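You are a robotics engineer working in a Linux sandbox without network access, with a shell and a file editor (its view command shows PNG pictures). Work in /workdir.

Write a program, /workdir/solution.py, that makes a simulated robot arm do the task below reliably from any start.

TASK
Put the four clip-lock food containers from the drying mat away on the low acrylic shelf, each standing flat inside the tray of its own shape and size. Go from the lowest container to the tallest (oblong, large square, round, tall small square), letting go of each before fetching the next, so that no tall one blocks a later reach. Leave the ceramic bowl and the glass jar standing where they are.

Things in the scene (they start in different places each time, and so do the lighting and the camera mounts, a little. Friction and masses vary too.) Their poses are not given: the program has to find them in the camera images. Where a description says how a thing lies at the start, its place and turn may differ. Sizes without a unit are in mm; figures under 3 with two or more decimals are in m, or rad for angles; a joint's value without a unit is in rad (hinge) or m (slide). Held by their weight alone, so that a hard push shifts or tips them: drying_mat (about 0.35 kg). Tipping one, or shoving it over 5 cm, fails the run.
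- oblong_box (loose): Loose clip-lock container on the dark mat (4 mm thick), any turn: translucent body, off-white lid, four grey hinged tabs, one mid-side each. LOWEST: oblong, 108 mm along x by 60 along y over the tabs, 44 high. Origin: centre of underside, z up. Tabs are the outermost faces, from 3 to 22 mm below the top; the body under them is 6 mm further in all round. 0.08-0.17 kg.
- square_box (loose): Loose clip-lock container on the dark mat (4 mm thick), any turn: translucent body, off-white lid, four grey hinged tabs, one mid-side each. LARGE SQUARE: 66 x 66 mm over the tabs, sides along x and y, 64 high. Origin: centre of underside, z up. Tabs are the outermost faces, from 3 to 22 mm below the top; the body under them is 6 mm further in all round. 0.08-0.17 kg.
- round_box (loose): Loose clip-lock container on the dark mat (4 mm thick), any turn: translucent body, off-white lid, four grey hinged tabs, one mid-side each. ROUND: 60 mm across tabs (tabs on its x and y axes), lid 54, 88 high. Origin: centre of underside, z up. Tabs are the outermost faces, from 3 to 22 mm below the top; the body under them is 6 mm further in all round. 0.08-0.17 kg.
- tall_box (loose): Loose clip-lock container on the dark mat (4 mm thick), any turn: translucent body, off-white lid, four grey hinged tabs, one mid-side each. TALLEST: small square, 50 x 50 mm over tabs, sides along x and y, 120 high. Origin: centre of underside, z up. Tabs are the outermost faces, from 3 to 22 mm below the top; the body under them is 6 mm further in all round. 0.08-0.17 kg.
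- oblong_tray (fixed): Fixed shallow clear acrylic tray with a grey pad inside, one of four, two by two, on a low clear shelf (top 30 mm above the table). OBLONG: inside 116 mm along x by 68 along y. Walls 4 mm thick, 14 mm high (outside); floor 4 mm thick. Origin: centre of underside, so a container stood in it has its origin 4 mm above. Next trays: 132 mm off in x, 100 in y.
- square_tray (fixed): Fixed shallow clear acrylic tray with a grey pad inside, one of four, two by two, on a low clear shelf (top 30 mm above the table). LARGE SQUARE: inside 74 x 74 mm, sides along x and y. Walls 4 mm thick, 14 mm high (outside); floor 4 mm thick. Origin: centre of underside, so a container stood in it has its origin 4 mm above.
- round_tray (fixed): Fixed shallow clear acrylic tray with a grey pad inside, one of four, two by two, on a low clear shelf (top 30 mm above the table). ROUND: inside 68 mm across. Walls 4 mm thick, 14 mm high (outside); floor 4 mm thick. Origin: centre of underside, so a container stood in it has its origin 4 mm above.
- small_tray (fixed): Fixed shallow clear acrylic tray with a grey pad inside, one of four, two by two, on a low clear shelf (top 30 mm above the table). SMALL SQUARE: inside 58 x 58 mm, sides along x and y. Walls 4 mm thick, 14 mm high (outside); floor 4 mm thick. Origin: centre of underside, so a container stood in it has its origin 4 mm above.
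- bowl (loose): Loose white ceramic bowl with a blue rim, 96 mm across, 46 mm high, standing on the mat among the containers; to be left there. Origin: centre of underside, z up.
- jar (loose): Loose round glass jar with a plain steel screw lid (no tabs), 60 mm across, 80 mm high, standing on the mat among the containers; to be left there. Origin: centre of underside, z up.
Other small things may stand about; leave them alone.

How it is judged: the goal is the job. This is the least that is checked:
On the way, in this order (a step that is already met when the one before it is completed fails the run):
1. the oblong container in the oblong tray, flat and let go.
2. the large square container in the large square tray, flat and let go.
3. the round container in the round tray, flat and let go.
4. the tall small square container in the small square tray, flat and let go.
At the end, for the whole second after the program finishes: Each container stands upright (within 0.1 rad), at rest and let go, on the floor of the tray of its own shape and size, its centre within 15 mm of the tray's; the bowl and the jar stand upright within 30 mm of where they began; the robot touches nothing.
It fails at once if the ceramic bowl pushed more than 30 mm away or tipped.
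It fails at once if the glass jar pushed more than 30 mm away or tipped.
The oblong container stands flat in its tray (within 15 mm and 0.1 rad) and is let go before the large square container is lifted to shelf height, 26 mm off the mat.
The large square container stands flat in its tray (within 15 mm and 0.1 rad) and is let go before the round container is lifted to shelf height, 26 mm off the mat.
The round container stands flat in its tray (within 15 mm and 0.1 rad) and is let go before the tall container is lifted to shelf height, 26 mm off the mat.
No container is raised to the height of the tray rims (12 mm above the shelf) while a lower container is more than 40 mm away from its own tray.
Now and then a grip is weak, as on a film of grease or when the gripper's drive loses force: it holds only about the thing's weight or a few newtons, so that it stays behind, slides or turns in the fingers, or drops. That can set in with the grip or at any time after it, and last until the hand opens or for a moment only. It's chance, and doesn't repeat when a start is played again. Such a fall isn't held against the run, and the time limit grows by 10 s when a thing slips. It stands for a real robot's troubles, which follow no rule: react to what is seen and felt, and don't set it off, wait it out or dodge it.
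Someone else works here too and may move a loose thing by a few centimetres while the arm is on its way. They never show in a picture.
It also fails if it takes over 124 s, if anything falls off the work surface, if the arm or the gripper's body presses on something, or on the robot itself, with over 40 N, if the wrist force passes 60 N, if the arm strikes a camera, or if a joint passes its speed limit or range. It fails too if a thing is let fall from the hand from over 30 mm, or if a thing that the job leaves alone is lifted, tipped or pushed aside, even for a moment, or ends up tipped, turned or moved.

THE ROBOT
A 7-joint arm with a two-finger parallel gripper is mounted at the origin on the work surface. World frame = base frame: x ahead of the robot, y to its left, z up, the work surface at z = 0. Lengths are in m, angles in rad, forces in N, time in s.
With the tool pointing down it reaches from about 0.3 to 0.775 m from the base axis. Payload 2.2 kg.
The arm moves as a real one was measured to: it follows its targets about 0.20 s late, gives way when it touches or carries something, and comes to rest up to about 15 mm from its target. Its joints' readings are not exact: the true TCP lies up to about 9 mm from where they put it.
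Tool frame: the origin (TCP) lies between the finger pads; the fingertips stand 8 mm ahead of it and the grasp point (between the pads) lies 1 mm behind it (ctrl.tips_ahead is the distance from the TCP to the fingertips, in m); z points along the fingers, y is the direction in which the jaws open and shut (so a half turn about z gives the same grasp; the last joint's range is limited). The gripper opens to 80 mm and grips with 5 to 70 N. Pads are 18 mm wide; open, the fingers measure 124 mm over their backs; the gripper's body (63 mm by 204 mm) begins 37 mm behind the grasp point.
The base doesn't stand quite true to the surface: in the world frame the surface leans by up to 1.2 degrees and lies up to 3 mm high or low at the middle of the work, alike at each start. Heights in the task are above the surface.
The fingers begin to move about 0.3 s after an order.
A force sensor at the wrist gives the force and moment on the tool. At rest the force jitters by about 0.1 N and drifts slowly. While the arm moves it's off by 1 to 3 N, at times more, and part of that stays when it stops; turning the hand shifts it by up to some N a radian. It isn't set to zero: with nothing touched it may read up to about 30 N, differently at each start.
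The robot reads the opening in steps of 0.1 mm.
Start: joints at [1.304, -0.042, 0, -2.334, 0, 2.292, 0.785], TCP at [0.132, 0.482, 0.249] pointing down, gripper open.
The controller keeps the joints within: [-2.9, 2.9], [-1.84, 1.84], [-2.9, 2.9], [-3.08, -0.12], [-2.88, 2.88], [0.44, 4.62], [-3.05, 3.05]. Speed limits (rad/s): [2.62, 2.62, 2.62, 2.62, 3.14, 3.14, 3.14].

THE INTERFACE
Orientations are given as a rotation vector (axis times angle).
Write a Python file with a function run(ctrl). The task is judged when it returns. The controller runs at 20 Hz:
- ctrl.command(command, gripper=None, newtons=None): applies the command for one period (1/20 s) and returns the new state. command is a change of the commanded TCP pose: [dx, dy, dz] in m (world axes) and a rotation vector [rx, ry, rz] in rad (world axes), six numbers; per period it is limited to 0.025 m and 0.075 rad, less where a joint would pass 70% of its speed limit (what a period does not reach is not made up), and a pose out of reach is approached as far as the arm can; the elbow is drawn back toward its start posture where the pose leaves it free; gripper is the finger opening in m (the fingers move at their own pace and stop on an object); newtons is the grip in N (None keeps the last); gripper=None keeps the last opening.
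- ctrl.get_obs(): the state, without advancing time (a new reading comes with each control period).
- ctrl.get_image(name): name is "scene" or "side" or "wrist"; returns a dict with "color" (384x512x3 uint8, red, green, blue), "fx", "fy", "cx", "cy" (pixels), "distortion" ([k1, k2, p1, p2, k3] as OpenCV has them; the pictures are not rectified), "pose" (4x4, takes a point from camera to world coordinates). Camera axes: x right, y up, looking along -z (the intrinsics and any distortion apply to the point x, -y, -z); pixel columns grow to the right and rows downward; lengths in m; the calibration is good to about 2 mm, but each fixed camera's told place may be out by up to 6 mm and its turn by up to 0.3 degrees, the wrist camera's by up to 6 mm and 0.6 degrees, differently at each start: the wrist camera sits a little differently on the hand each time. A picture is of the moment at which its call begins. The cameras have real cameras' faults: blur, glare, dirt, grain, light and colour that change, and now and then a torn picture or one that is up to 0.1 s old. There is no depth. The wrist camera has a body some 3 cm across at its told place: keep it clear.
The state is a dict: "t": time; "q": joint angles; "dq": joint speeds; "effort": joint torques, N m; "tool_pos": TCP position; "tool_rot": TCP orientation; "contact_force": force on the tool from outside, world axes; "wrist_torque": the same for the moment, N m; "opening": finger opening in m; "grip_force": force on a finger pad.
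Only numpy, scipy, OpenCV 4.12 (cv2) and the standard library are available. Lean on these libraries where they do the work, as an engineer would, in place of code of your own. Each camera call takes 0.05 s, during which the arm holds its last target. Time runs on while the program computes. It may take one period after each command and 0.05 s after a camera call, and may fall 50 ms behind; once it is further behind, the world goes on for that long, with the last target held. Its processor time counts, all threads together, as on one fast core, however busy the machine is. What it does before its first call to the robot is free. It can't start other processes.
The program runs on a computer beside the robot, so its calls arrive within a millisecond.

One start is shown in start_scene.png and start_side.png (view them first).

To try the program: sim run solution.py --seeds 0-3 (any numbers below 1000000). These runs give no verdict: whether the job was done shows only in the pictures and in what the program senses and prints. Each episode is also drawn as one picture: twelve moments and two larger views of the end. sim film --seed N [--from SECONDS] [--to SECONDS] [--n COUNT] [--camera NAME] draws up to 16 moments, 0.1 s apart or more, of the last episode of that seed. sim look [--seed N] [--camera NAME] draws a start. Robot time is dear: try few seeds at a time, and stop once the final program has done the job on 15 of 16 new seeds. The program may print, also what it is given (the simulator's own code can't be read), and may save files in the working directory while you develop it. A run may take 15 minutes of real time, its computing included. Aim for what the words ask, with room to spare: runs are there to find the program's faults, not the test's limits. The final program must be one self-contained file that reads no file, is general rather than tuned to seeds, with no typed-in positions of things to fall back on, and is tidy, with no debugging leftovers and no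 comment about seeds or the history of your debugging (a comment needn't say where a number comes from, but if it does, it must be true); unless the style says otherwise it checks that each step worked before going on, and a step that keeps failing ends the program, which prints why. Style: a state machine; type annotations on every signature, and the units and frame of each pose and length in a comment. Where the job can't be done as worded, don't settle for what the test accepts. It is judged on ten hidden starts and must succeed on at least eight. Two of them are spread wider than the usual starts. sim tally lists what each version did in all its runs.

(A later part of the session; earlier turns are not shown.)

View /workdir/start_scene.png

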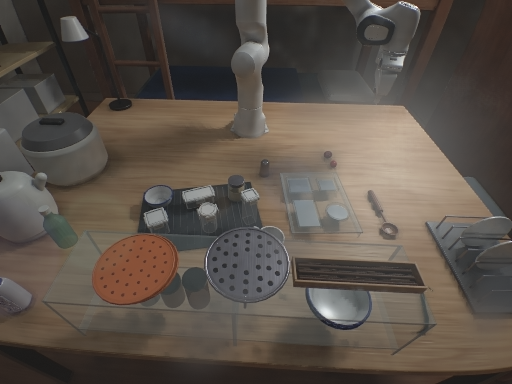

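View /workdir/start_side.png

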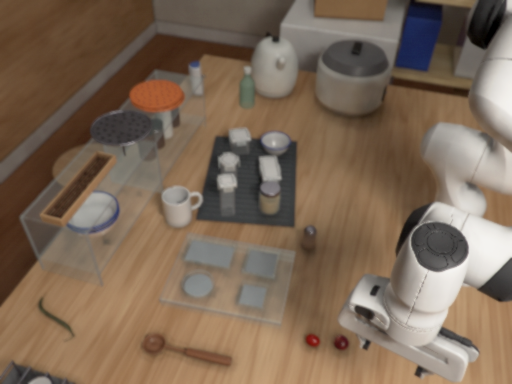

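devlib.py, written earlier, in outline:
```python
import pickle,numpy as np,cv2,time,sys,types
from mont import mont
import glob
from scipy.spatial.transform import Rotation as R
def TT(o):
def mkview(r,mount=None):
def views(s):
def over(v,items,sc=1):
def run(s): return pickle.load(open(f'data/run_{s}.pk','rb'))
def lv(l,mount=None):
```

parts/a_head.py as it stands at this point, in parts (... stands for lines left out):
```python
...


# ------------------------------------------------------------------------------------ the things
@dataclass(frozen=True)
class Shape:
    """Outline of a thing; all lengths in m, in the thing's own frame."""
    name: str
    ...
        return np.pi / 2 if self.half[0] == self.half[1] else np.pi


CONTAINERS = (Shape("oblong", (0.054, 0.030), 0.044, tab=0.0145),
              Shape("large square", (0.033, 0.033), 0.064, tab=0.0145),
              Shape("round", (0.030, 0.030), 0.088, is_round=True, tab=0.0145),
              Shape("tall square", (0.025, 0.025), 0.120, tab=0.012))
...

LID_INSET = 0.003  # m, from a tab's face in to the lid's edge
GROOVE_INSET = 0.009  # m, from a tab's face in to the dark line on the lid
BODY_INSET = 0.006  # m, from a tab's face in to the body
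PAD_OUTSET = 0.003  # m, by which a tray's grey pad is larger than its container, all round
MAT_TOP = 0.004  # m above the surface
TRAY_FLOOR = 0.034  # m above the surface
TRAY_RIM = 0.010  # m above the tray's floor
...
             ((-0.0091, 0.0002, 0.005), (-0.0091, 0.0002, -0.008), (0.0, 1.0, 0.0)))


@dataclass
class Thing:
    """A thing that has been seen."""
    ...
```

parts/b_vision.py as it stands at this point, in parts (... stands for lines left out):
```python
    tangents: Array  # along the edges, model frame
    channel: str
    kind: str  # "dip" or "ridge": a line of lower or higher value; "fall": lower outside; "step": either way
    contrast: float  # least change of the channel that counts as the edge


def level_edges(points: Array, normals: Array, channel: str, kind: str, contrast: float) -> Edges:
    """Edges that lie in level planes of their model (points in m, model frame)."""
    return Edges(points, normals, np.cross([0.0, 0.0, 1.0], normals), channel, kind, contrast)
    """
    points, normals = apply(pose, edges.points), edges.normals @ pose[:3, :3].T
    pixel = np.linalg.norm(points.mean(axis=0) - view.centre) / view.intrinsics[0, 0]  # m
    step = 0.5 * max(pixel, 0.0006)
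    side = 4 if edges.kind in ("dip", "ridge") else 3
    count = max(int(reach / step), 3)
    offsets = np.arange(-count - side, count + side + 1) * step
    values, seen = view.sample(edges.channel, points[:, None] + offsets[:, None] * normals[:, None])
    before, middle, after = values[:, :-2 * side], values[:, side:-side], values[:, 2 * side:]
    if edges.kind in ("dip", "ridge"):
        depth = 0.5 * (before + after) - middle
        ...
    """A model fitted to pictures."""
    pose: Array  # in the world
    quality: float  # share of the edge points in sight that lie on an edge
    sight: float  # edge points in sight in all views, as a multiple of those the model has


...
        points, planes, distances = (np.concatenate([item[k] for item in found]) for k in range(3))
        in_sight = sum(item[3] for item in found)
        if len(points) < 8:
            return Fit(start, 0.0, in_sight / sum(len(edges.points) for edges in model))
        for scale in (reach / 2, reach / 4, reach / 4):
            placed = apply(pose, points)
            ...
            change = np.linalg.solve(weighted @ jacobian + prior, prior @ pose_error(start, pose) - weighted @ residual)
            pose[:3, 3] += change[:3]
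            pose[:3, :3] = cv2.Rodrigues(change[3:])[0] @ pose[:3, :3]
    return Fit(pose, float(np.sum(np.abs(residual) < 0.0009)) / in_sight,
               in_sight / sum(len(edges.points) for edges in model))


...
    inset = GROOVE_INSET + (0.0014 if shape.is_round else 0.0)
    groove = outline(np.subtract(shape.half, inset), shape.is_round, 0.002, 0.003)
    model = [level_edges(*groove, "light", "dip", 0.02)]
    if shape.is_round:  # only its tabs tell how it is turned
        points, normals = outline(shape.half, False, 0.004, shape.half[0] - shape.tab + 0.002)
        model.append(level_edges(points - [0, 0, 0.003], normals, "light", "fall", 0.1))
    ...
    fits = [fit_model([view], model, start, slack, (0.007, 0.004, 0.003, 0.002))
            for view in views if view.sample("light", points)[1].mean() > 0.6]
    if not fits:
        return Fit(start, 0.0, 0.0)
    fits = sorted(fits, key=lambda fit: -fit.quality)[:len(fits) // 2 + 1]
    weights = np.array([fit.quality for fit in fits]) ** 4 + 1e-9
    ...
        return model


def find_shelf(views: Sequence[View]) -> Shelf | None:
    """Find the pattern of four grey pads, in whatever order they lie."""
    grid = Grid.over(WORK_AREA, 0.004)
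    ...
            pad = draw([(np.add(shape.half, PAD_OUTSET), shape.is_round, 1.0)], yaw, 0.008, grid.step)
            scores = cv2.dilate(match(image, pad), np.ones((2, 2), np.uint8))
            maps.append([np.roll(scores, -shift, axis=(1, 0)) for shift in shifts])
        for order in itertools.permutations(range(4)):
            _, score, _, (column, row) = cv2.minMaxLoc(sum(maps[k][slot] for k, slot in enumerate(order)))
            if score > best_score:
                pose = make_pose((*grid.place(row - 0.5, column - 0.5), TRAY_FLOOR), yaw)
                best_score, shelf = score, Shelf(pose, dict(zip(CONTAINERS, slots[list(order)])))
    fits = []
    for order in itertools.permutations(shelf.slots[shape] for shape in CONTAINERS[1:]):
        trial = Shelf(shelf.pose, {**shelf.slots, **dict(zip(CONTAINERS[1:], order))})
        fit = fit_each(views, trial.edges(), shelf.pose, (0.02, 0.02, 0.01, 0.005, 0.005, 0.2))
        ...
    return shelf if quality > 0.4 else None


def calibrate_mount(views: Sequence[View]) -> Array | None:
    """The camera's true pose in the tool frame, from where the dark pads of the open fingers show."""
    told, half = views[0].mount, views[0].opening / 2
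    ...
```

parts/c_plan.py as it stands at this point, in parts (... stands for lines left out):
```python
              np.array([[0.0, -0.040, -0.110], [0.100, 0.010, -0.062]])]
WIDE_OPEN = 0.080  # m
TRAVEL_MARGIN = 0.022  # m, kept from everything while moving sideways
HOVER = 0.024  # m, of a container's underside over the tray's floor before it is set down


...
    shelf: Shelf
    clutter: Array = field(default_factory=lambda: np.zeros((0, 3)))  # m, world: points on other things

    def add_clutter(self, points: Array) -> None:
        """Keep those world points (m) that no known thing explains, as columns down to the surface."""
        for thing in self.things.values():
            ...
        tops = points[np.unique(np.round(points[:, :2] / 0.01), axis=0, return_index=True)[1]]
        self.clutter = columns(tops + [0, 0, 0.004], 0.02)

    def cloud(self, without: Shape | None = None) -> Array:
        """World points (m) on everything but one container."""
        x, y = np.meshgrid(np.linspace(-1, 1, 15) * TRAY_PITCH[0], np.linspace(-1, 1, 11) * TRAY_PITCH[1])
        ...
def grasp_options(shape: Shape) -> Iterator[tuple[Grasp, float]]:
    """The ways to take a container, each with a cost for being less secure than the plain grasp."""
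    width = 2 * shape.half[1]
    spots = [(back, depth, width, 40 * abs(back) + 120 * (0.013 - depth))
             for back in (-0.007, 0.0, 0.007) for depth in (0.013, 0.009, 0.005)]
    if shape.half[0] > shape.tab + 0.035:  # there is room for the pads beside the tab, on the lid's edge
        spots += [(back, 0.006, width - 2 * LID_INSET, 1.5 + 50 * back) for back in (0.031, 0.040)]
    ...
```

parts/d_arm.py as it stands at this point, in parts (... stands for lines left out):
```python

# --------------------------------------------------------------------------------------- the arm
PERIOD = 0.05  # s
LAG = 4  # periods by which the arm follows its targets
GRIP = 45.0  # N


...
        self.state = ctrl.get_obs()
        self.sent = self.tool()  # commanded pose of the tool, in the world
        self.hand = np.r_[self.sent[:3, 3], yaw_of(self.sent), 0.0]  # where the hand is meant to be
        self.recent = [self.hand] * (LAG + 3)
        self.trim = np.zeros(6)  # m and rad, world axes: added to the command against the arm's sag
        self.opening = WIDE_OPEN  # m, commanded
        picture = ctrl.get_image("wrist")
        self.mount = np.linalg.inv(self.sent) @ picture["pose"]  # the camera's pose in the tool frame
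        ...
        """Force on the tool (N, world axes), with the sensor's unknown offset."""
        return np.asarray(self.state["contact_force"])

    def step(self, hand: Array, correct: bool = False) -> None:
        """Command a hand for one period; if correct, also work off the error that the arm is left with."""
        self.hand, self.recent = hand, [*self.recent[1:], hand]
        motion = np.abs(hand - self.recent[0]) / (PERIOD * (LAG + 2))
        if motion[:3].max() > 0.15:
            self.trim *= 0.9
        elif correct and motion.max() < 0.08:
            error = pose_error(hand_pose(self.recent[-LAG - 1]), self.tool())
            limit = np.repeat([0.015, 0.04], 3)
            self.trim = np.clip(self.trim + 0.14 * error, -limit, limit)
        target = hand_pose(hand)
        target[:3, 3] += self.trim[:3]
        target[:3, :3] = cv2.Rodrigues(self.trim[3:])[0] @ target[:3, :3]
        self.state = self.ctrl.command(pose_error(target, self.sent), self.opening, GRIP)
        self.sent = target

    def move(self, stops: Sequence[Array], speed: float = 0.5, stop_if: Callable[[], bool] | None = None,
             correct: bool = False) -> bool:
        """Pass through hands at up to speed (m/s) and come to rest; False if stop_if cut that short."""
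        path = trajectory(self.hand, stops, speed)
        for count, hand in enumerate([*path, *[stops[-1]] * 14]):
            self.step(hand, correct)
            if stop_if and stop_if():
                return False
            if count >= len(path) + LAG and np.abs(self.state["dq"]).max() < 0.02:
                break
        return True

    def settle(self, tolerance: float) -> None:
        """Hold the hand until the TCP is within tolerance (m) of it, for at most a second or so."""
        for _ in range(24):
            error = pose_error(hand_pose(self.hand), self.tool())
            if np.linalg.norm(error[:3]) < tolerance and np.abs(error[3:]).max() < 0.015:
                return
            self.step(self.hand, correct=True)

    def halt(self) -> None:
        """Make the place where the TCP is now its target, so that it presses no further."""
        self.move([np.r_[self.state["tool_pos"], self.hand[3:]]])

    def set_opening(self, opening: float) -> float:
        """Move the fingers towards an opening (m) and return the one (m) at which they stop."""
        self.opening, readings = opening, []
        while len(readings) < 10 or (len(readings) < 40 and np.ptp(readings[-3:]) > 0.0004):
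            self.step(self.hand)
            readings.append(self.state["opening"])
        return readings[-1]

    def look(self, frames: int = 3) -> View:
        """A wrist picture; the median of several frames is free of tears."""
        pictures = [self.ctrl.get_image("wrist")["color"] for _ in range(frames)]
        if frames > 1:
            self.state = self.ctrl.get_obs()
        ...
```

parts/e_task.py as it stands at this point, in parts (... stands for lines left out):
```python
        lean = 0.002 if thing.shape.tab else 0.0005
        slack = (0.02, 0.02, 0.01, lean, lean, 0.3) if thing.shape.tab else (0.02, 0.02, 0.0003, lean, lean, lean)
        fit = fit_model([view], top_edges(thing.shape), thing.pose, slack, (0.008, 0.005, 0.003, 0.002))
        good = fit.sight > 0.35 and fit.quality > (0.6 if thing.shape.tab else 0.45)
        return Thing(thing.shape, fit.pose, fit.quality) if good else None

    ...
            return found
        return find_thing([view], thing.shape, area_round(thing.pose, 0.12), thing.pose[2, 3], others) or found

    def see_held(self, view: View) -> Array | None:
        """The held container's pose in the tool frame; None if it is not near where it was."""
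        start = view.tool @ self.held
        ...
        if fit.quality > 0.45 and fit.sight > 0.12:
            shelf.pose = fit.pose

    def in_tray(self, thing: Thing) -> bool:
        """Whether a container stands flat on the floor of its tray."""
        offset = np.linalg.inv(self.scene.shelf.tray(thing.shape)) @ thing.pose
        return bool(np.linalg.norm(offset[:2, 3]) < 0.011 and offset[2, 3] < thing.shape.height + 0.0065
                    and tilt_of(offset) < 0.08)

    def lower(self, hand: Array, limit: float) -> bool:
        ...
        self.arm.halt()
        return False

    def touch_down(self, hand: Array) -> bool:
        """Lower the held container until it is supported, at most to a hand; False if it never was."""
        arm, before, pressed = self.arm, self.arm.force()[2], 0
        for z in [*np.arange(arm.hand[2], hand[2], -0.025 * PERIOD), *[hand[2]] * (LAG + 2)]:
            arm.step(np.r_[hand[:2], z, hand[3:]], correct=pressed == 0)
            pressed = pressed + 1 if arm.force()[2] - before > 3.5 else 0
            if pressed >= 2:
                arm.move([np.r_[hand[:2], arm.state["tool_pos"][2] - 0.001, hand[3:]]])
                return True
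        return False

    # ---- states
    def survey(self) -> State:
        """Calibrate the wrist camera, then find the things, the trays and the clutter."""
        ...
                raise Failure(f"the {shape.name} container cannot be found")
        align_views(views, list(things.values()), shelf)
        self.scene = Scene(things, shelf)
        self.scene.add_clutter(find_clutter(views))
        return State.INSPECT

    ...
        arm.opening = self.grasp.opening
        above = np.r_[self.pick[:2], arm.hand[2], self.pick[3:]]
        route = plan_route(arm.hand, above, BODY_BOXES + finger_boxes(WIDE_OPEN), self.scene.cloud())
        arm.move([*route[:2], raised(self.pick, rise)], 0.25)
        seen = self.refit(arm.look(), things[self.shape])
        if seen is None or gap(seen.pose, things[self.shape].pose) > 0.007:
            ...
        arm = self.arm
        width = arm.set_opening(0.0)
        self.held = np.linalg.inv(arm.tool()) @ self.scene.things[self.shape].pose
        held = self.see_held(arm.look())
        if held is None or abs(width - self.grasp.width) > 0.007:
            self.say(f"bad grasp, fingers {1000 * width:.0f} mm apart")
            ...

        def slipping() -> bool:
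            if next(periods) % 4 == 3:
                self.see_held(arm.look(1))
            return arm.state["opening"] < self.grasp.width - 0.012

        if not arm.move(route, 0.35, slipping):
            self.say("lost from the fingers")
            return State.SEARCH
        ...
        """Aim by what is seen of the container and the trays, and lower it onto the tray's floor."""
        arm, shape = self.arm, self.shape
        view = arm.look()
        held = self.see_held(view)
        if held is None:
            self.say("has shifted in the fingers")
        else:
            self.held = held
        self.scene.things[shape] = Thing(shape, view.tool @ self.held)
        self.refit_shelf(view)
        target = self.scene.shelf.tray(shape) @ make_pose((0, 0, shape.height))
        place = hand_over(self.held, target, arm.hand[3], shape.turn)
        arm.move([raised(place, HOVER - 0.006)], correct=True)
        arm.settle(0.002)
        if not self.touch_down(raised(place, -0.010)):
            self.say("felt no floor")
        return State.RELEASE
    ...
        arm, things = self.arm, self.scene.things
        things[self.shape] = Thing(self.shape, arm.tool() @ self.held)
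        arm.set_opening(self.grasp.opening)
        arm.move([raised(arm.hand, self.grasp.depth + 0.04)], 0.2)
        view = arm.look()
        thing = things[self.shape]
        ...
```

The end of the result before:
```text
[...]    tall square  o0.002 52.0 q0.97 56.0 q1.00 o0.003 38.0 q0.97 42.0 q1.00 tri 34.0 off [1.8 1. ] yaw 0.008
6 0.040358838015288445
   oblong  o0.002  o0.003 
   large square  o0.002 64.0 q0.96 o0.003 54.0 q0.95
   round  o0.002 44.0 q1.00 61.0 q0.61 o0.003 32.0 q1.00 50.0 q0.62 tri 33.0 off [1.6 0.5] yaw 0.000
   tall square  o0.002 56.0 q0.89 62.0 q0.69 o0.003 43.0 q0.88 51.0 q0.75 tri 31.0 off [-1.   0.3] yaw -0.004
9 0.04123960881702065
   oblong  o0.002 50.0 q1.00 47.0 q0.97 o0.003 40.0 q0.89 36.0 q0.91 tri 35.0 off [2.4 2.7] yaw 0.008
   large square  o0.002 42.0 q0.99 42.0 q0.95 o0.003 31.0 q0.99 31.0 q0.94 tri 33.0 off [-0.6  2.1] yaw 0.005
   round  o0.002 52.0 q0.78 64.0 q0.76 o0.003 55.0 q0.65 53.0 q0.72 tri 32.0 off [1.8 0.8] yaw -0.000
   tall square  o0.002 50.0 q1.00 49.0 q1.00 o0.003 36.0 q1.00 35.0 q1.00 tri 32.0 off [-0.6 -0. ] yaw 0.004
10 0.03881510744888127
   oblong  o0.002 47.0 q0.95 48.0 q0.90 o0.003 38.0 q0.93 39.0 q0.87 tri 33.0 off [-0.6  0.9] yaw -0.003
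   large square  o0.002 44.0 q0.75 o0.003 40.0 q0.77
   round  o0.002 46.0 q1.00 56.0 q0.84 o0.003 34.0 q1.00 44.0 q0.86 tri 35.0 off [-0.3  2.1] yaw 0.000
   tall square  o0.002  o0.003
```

```bash
cd /workdir; cat > dev11.py <<'E'
from devlib import *
from scipy.optimize import least_squares
U=[];Y=[]
for s in (1,):
    rec,log=pickle.load(open(glob.glob('data/ex0*')[0],'rb'))
    t=np.array([o['t'] for p,o in log]);u=np.array([p for p,o in log]);y=np.array([o['tool_pos'] for p,o in log])
def f(x,d):
    a=u[0].copy();b=a.copy();r=[]
    for i in range(len(u)):
        a+=x[0]*(u[max(i-d,0)]-a);b+=x[1]*(a-b);r.append(b-y[i])
    r=np.array(r)[10:];return (r-r.mean(0)).ravel()
for d in (0,1,2,3):
    s=least_squares(f,[.4,.5],args=(d,),bounds=(0,1));print(d,s.x,np.std(s.fun))
E
python3 dev11.py
cat > ex3.py <<'E'
import numpy as np, pickle
from scipy.spatial.transform import Rotation as R
def run(ctrl):
    np.set_printoptions(precision=1,suppress=True,linewidth=150)
    o=ctrl.get_obs()
    def rot(h): return R.from_euler('z',h[3])*R.from_euler('y',-h[4])*R.from_euler('x',np.pi)
    h=np.r_[o['tool_pos'],1.304,0];sp=np.array(o['tool_pos']);sr=R.from_rotvec(o['tool_rot'])
    hist=[h]*3;a=h.copy();b=h.copy();I=np.zeros(6);log=[]
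    def step(hn,kp,ki,tag):
        nonlocal h,sp,sr,a,b,I,o
        e=np.r_[b[:3]-o['tool_pos'],(rot(b)*R.from_rotvec(o['tool_rot']).inv()).as_rotvec()]
        h=hn;hist.append(h);a=a+.5*(hist[-3]-a);b=b+.5*(a-b)
        I=I+ki*e if ki else I*.9
        c=np.clip(I+kp*e,-np.repeat([.02,.06],3),np.repeat([.02,.06],3))
        p=h[:3]+c[:3];r=R.from_rotvec(c[3:])*rot(h)
        o=ctrl.command(np.r_[p-sp,(r*sr.inv()).as_rotvec()]);sp,sr=p,r;log.append((tag,h,b,c,o))
    def go(hn,T,hold,kp,ki,tag):
        h0=h.copy();n=int(T*20)
        for k in range(1,n+hold+1): step(h0+(np.array(hn)-h0)*(.5-.5*np.cos(np.pi*min(k/n,1))),kp,ki,tag)
    for P in (np.array([.5,.36,.13,2.9,.25]),np.array([.5,.2,.15,0,0])):
        go(P+[0,0,.05,0,0],3.8 if P[3]==0 else 2.5,0,0,0,'x')
        for kp,ki in ((0.7,.08),(1.3,.12),(2,.15)):
            tag=(P[3],kp,ki)
            go(P+[-.03,-.04,.06,0,0],.6,0,0,0,'x')
            go(P+[.002,.003,.006,0,0],.7,8,kp,ki,tag)
            go(P,.3,8,kp,ki,tag);go(P-[0,0,.03,0,0],.9,10,kp,ki,tag);go(P+[0,0,.02,0,0],.6,8,kp,ki,tag)
    pickle.dump(log,open('data/ex3.pk','wb'))
E
sim run ex3.py --seeds 6; cat > dev12.py <<'E'
from devlib import *
log=pickle.load(open('data/ex3.pk','rb'));out=[]
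for tag in dict.fromkeys(l[0] for l in log if l[0]!='x'):
    ls=[l for l in log if l[0]==tag];im=np.full((300,800,3),255,'u1')
    for y in range(0,300,30): cv2.line(im,(0,y),(800,y),(200,200,200) if y!=150 else (0,0,0))
    E=np.array([l[4]['tool_pos']-l[2][:3] for l in ls]);Z=np.array([l[1][2] for l in ls])
    for k,c in enumerate([(255,0,0),(0,160,0),(0,0,255)]): cv2.polylines(im,[np.c_[np.arange(len(E))*9,150-E[:,k]*15000].astype('i4')],False,c,2)
    cv2.polylines(im,[np.c_[np.arange(len(E))*9,280-(Z-Z.min())*1000].astype('i4')],False,(0,0,0),1)
    cv2.putText(im,str([float(x) for x in tag])+' grid 2mm',(300,20),0,.6,(0,0,0));out.append(im)
mont([out[i] for i in (0,3,1,4,2,5)],'m.png',2)
E
python3 dev12.py
```

View /workdir/m.png

```text
0 [0.3305 0.3305] 0.004639808533065786
1 [0.395 0.395] 0.004210999022686417
2 [0.4907 0.4908] 0.003946621770779351
3 [0.6478 0.6478] 0.0038359443435162185
seed 6: ran (36.4 s)
  peaks (forces smoothed over 0.04 s; joint_speed as a share of its limit): {'wrist_N': 4.96, 'joint_speed': 0.56}
seed 6 drawn, picture: /workdir/pics/film_10_6.png
1 run
```

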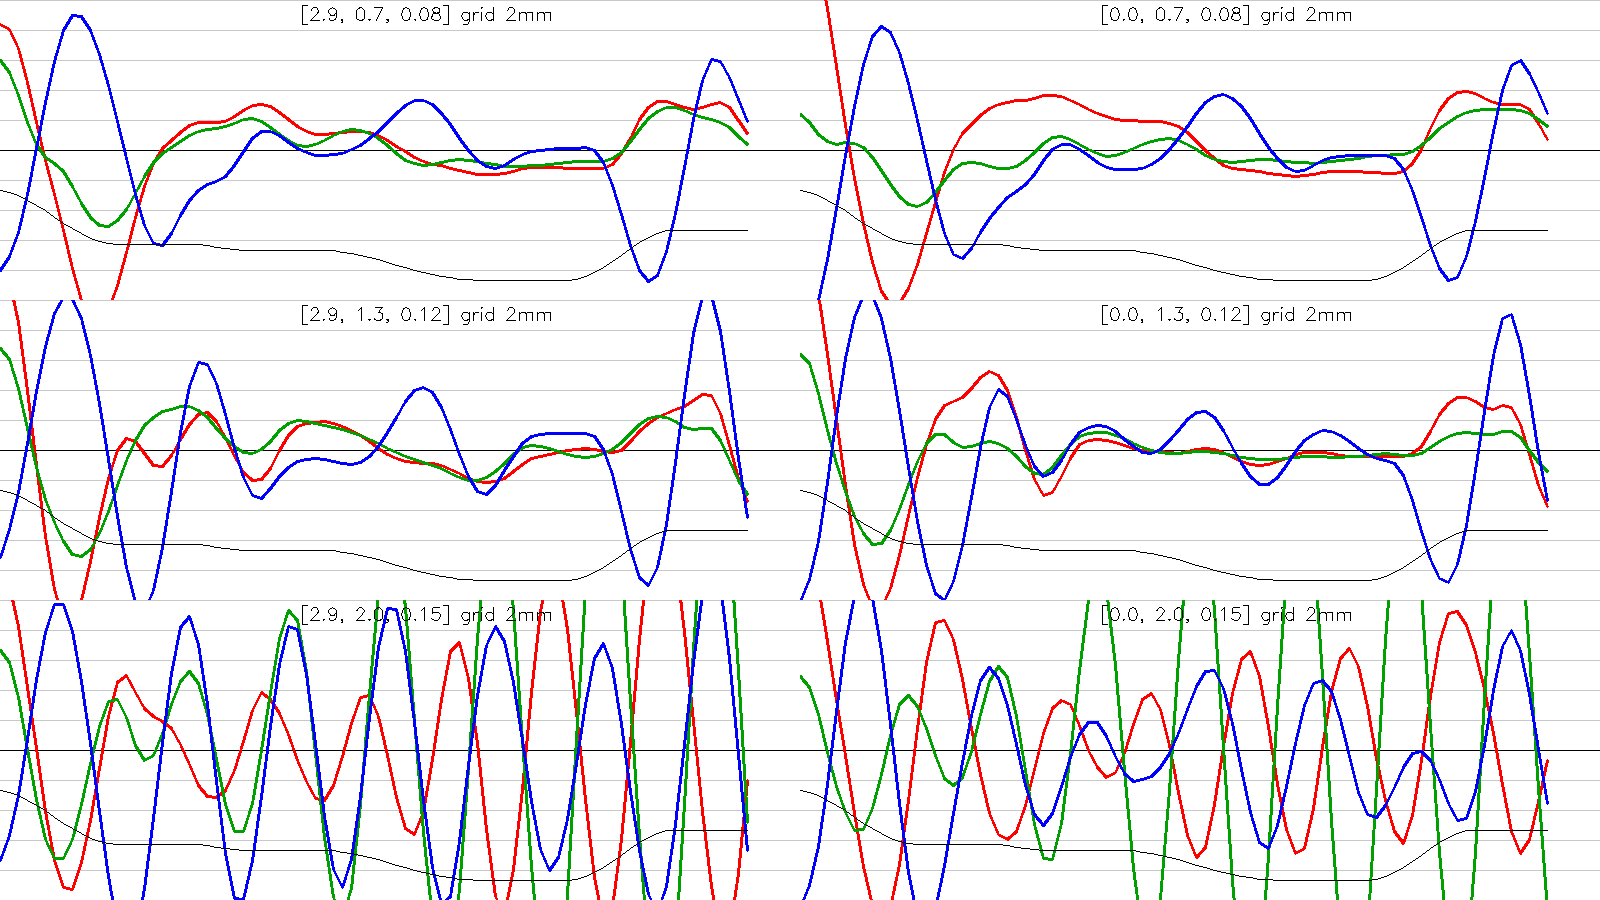

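```bash
cd /workdir; python3 - <<'E'
import re
def edit(path,*pairs):
    s=open(path).read()
    for a,b in pairs:
        if isinstance(a,tuple):
            i=s.index(a[0]);j=s.index(a[1],i) if a[1] else len(s);s=s[:i]+b+s[j:]
        else:
            assert a in s,a
            s=s.replace(a,b)
    open(path,'w').write(s)
open('ed.py','w').write('''def edit(path,*pairs):
    s=open(path).read()
    for a,b in pairs:
        if isinstance(a,tuple):
            i=s.index(a[0]);j=s.index(a[1],i) if a[1] else len(s);s=s[:i]+b+s[j:]
        else:
            assert a in s,a
            s=s.replace(a,b)
    open(path,'w').write(s)
''')
edit('parts/a_head.py',("tab=0.0145","tab=0.015"),("tab=0.012","tab=0.013"),
("BODY_INSET = 0.006  # m, from a tab's face in to the body\n","BODY_INSET = 0.006  # m, from a tab's face in to the body\nSLOT_DEPTH = 0.0125  # m, of the dark slot in each tab below the lid's top\n"))
edit('parts/b_vision.py',
('''    contrast: float  # least change of the channel that counts as the edge
''','''    contrast: float  # least change of the channel that counts as the edge
    width: float = 0.0  # m, of a line that is more than a few pixels wide
    faces: Array | None = None  # outward normals (model frame) of faces that must be turned to the camera
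'''),
(("    step = 0.5 * max(pixel","    before, middle, after"),'''    step = max(0.5 * max(pixel, 0.0006), edges.width / 5)
    side = 4 if edges.kind in ("dip", "ridge") else 3
    count = max(int(reach / step), 3)
    offsets = np.arange(-count - side, count + side + 1) * step
    values, seen = view.sample(edges.channel, points[:, None] + offsets[:, None] * normals[:, None])
    if edges.width:
        values = cv2.blur(values, (5, 1))
    if edges.faces is not None:
        rays = view.centre - points
        seen &= (np.sum(rays * (edges.faces @ pose[:3, :3].T), axis=1) > 0.3 * np.linalg.norm(rays, axis=1))[:, None]
'''),
(("    if shape.is_round:  # only its tabs","def draw("),'''    middles = np.array([[1.0, 0, 0], [-1, 0, 0], [0, 1, 0], [0, -1, 0]])
    faces = np.repeat(middles, 7, axis=0)
    along = np.cross([0.0, 0.0, 1.0], faces)
    tabs = faces * [*shape.half, 0] + along * np.tile(np.linspace(-1, 1, 7), 4)[:, None] * (shape.tab - 0.006)
    up = np.tile([0.0, 0.0, 1.0], (len(tabs), 1))
    model.append(Edges(tabs - SLOT_DEPTH * up, up, along, "light", "dip", 0.06, width=0.0035, faces=faces))
    if shape.is_round:  # only its tabs tell how it is turned
        rims = faces * [*shape.half, 0] + 1.4 * (tabs - faces * [*shape.half, 0]) - 0.003 * up
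        model.append(level_edges(rims, faces, "light", "fall", 0.1))
    return model


'''),
("sight: float  # edge points in sight in all views, as a multiple of those the model has","sight: int  # number of edge points in sight"),
("return Fit(start, 0.0, in_sight / sum(len(edges.points) for edges in model))","return Fit(start, 0.0, in_sight)"),
(''' / in_sight,
               in_sight / sum(len(edges.points) for edges in model))''',''' / max(in_sight, 1), in_sight)'''),
("return Fit(start, 0.0, 0.0)","return Fit(start, 0.0, 0)"),
(("@dataclass\nclass Shelf","def find_shelf"),'''def pad_edges(shape: Shape, slot: Array) -> Edges:
    """The edges of the grey pad in a container's tray, centred at slot (m, x and y in the model frame)."""
    points, normals = outline(np.add(shape.half, PAD_OUTSET), shape.is_round, 0.004, 0.004)
    return level_edges(points + [*slot, 0.0], normals, "pad", "fall", 0.05)


@dataclass
class Shelf:
    """The four trays."""
    pose: Array  # of their common centre at the height of their floors, in the world
    slots: dict[Shape, Array]  # x and y (m, shelf frame) of each container's tray

    def tray(self, shape: Shape) -> Array:
        """World pose of the centre of a tray's floor."""
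        return self.pose @ make_pose((*self.slots[shape], 0.0))

    def edges(self) -> list[Edges]:
        """The edges of all four pads (m, shelf frame)."""
        return [pad_edges(shape, slot) for shape, slot in self.slots.items()]


'''),
(("    fits = []\n    for order in","def calibrate_mount"),'''    trials = [Shelf(shelf.pose, {**shelf.slots, **dict(zip(CONTAINERS[1:], order))})
              for order in itertools.permutations(shelf.slots[shape] for shape in CONTAINERS[1:])]
    quality, shelf = max((fit_trays(views, trial) for trial in trials), key=lambda item: item[0])
    return shelf if quality > 0.55 else None


def fit_trays(views: Sequence[View], rough: Shelf) -> tuple[float, Shelf]:
    """Fit each tray on its own, as they stand a few mm off their pattern; also returns the mean quality."""
    def fit_all(shelf: Shelf, z_slack: float) -> list[Fit]:
        return [fit_each(views, [pad_edges(shape, np.zeros(2))], shelf.tray(shape), (0.02, 0.02, z_slack, 0.001, 0.001, 0.1))
                for shape in CONTAINERS]

    def gather(fits: Sequence[Fit]) -> Shelf:
        places = np.array([fit.pose[:3, 3] for fit in fits])
        yaw = np.median([yaw_of(fit.pose) for shape, fit in zip(CONTAINERS, fits) if not shape.is_round])
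        pose = make_pose((*places[:, :2].mean(axis=0), np.median(places[:, 2])), yaw)
        return Shelf(pose, dict(zip(CONTAINERS, apply(np.linalg.inv(pose), places)[:, :2])))

    final = fit_all(gather(fit_all(rough, 0.003)), 0.0001)
    return float(np.mean([fit.quality for fit in final])), gather(final)


'''),
(">= 9]",">= 10]"),
)
edit('parts/c_plan.py',
(("    def add_clutter","    def cloud("),'''    def map_clutter(self, views: Sequence[View]) -> None:
        """Find whatever else stands up in the views, and keep it as columns down to the surface."""
        for view in views:
            view.hide(self.shelf.pose, np.array([[*-TRAY_PITCH, -TRAY_FLOOR], [*TRAY_PITCH, TRAY_RIM]]))
            for thing in self.things.values():
                view.hide(thing.pose, solid(thing.shape) + [[-0.005], [0.005]])
        points = find_clutter(views)
        for thing in self.things.values():
            local = np.abs(apply(np.linalg.inv(thing.pose), points)[:, :2])
            points = points[np.linalg.norm(np.maximum(local - thing.shape.half, 0), axis=1) > 0.016]
        # What is seen of a tall thing may be only a cap that is narrower than its body.
        ring = outline((0.014,), True, 0.014)[0] - [0, 0, 0.02]
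        points = np.vstack([points, (points[points[:, 2] > 0.11, None] + ring).reshape(-1, 3)])
        points = points[np.argsort(-points[:, 2])]
        tops = points[np.unique(np.round(points[:, :2] / 0.01), axis=0, return_index=True)[1]]
        self.clutter = columns(tops + [0, 0, 0.004], 0.02)

'''),
("HOVER = 0.024","HOVER = 0.028"),
("40 * abs(back) + 120","40 * abs(back - 0.003) + 120"),("(-0.007, 0.0, 0.007)","(-0.007, 0.003, 0.008)"),
)
edit('parts/d_arm.py',
("LAG = 4  # periods by which the arm follows its targets","LAG = 4  # periods by which the arm follows its targets\nAT_REST = 0.006  # m/s"),
("        self.recent = [self.hand] * (LAG + 3)\n        self.trim = np.zeros(6)  # m and rad, world axes: added to the command against the arm's sag\n",
'''        self.recent = [self.hand] * (LAG + 2)
        self.expected = np.array([self.hand] * 2)  # two stages of smoothing; the last is where it should be by now
        self.sag = np.zeros(6)  # m and rad, world axes: the summed part of the trim
        self.trim = np.zeros(6)  # m and rad, world axes: added to the command against friction and sag
        self.speed = 0.0  # m/s, measured, of the TCP and of a point 0.2 m from it
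'''),
(("    def step(","    def set_opening"),'''    def step(self, hand: Array, correct: bool = False) -> None:
        """Command a hand for one period; if correct, also work off the error that the arm is left with."""
        before, time = self.tool(), self.state["t"]
        motion = np.abs(hand - self.recent[0]) / (PERIOD * len(self.recent)) * [1, 1, 1, 0.3, 0.3]
        if correct and motion.max() < 0.1:
            error, limit = pose_error(hand_pose(self.expected[1]), before), np.repeat([0.018, 0.05], 3)
            self.sag = np.clip(self.sag + 0.08 * error, -limit, limit)
            self.trim = np.clip(self.sag + 0.75 * error, -limit, limit)
        elif motion.max() >= 0.1:
            self.sag *= 0.88
            self.trim *= 0.88
        self.hand, self.recent = hand, [*self.recent[1:], hand]
        self.expected[0] += 0.65 * (self.recent[-LAG] - self.expected[0])
        self.expected[1] += 0.65 * (self.expected[0] - self.expected[1])
        target = hand_pose(hand)
        target[:3, 3] += self.trim[:3]
        target[:3, :3] = cv2.Rodrigues(self.trim[3:])[0] @ target[:3, :3]
        self.state = self.ctrl.command(pose_error(target, self.sent), self.opening, GRIP)
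        self.sent = target
        moved = pose_error(self.tool(), before) * np.repeat([1.0, 0.2], 3)
        self.speed = float(np.linalg.norm(moved)) / max(self.state["t"] - time, PERIOD)

    def move(self, stops: Sequence[Array], speed: float = 0.48, stop_if: Callable[[], bool] | None = None,
             correct: bool = False) -> bool:
        """Pass through hands at up to speed (m/s) and come to rest; False if stop_if cut that short."""
        path = trajectory(self.hand, stops, speed)
        for count, hand in enumerate([*path, *[stops[-1]] * 12]):
            self.step(hand, correct)
            if stop_if and stop_if():
                return False
            if count >= len(path) + LAG - 1 and self.speed < AT_REST:
                break
        return True

    def settle(self, tolerance: float) -> None:
        """Hold the hand until the TCP is within tolerance (m) of it, for at most a second."""
        for _ in range(20):
            error = pose_error(hand_pose(self.hand), self.tool())
            if np.linalg.norm(error[:3]) < tolerance and np.abs(error[3:]).max() < 0.02:
                return
            self.step(self.hand, correct=True)

    def halt(self) -> None:
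        """Make the place where the TCP is now its target, so that it presses no further."""
        self.hand = np.r_[self.state["tool_pos"], self.hand[3:]]
        self.recent = [self.hand] * len(self.recent)
        self.expected[:] = self.hand
        self.trim = self.sag.copy()
        self.move([self.hand])

'''),
("len(readings) < 10 or","len(readings) < 9 or"),
)
edit('parts/e_task.py',
("good = fit.sight > 0.35 and","good = fit.sight > 25 and"),
(("    def see_held","    def in_tray"),'''    def see_held(self, view: View, starts: Sequence[Array]) -> Array | None:
        """The held container's pose in the tool frame, fitted from the best of some poses in that frame."""
        along = int(abs(self.held[1, 1]) < 0.7)  # which of its axes runs along the pads
        slack = np.array([0.002, 0.002, 0.01, 0.003, 0.003, 0.03])
        slack[along], slack[4 - along] = 0.01, 0.1
        fits = [fit_model([view], top_edges(self.shape), view.tool @ start, slack) for start in starts]
        fit = max(fits, key=lambda fit: fit.quality * min(fit.sight, 40))
        return np.linalg.inv(view.tool) @ fit.pose if fit.quality > 0.55 and fit.sight >= 15 else None

    def shift_from(self, held: Array) -> float:
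        """How far (m) any corner of the container is from where a pose in the tool frame would put it."""
        points = corners(solid(self.shape))
        return float(np.linalg.norm(apply(held, points) - apply(self.held, points), axis=1).max())

    def refit_shelf(self, view: View) -> bool:
        """Place the shelf afresh from a close view; False if containers hide too much of the pads."""
        shelf = self.scene.shelf
        for thing in self.scene.things.values():
            if gap(thing.pose, shelf.pose) < 0.2:
                view.hide(thing.pose, solid(thing.shape) + [[-0.002], [0.002]])
        fit = fit_model([view], shelf.edges(), shelf.pose, (0.004, 0.004, 0.0003, 0.001, 0.001, 0.003),
                        (0.009, 0.005, 0.003, 0.002))
        if fit.quality < 0.45 or fit.quality * fit.sight < 20:
            return False
        shelf.pose = fit.pose
        return True

'''),
("< 0.011 and offset[2, 3] < thing.shape.height + 0.0065\n                    and tilt_of(offset) < 0.08)","< 0.011 and offset[2, 3] < thing.shape.height + 0.008\n                    and tilt_of(offset) < 0.13)"),
("        self.scene.add_clutter(find_clutter(views))","        self.scene.map_clutter(views)"),
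("arm.move([*route[:2], raised(self.pick, rise)], 0.25)","arm.move([*route[:2], raised(self.pick, rise)], 0.25, correct=True)"),
("held = self.see_held(arm.look())","held = self.see_held(arm.look(), [self.held])"),
("self.see_held(arm.look(1))","self.see_held(arm.look(1), [self.held])"),
("held = self.see_held(view)\n","held = self.see_held(view, [self.held])\n"),
("        self.refit_shelf(view)\n","        if not self.refit_shelf(view):\n            self.say('no refit')\n"),
(("    def touch_down","    # ---- states"),'''    def touch_down(self, hand: Array) -> bool:
        """Lower the held container until it is supported, at most to a hand; False if it never was."""
        arm, forces = self.arm, [self.arm.force()[2]] * 8
        for z in [*np.arange(arm.hand[2], hand[2], -0.03 * PERIOD), *[hand[2]] * (LAG + 2)]:
            arm.step(np.r_[hand[:2], z, hand[3:]], correct=True)
            forces.append(arm.force()[2])
            if min(forces[-2:]) - np.median(forces[-12:-4]) > 2.0 and forces[-1] - forces[0] > 3.0:
                arm.halt()
                return True
        return False

'''),
("raised(place, -0.010)","raised(place, -0.018)"),
("arm.move([raised(place, HOVER - 0.006)], correct=True)\n        arm.settle(0.002)","arm.move([raised(place, HOVER - 0.006)], correct=True)\n        arm.settle(0.003)"),
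("arm.move([raised(arm.hand, self.grasp.depth + 0.04)], 0.2)","arm.move([raised(arm.hand, self.grasp.depth + 0.035)], 0.1, correct=True)"),
("arm.move(route, 0.35, slipping)","arm.move(route, 0.42, slipping)"),
)
E
cat > dev13.py <<'E'
from devlib import *
out=[]
sets=[views(s) for s in [1,2,4,6,9,10]]
for s in sys.argv[1:]:
    L=run(s);sets.append([lv(l) for l in L['looks'] if l[0]=='survey'][1:])
for V in sets[-8:]:
    t=time.process_time();M=S.calibrate_mount(V);[v.set_mount(M) for v in V];sf=S.find_shelf(V);th={}
    for sh in (*S.CONTAINERS[::-1],S.BOWL,S.JAR):
        mat=[a.pose[2,3]-a.shape.height for a in th.values()] or [.004];th[sh]=S.find_thing(V,sh,S.WORK_AREA,np.mean(mat)+sh.height,list(th.values()))
    print(sf.pose[:3,3],S.fit_trays(V,sf)[0],[round(a.quality,2) for a in th.values()],[(x*1000).round(1).tolist() for x in sf.slots.values()])
    S.align_views(V,list(th.values()),sf)
    g=S.Grid.over((.2,.86,-.66,.5),.0018);m=np.exp(S.mosaic(V,'light',g,0.0));m=np.dstack([np.clip(m*.9,0,255).astype('u1')]*3)
    sc=S.Scene(th,sf);sc.map_clutter(V);P=sc.clutter;print(time.process_time()-t)
    for p in P[np.argsort(P[:,2])]:
        c=cv2.applyColorMap(np.uint8([[min(255,p[2]/.24*255)]]),cv2.COLORMAP_JET)[0,0,::-1]
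        cv2.circle(m,(int((p[0]-g.x)/g.step),int((p[1]-g.y)/g.step)),2,c.tolist(),-1)
    out.append(m)
mont(out,'m.png',4)
E
python3 dev13.py 6
```

View /workdir/m.png

```text
[0.4599 0.2653 0.0334] 0.8647809502588915 [0.96, 0.86, 1.0, 0.98, 0.58, 0.77] [[-66.7, -50.6], [66.7, -51.2], [-67.1, 51.2], [67.1, 50.6]]
1.1044292449999997
[0.5603 0.2178 0.0344] 0.9123960190136662 [1.0, 0.83, 0.96, 1.0, 0.78, 0.53] [[-67.0, 51.2], [66.9, -52.3], [66.9, 51.4], [-66.8, -50.3]]
1.1592801070000003
[0.597  0.1709 0.0351] 0.8654958195399372 [1.0, 0.87, 0.96, 0.97, 0.65, 0.61] [[-67.3, 51.8], [-66.4, -51.5], [66.7, -49.7], [66.9, 49.5]]
1.2065376629999998
[0.5337 0.3418 0.0373] 0.6529263060645946 [1.0, 0.85, 1.0, 0.98, 0.63, 0.57] [[-66.2, 54.0], [65.4, 47.2], [67.1, -50.4], [-66.3, -50.7]]
1.0923258799999997
[0.5854 0.2892 0.0351] 0.8583908942364824 [1.0, 0.79, 0.98, 1.0, 0.69, 0.61] [[68.5, 50.9], [-67.3, 51.1], [66.9, -51.5], [-68.1, -50.6]]
1.1777903279999995
[0.4504 0.3191 0.0344] 0.8603126856803327 [1.0, 0.81, 0.98, 0.97, 0.51, 0.71] [[67.1, -50.5], [-66.7, -50.4], [66.1, 51.1], [-66.5, 49.8]]
1.0046675660000002
[0.5343 0.3405 0.0345] 0.7180536987522281 [1.0, 0.86, 1.0, 1.0, 0.82, 0.63] [[-67.9, 53.6], [67.0, 49.0], [67.6, -51.2], [-66.7, -51.3]]
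1.3307079030000004
```

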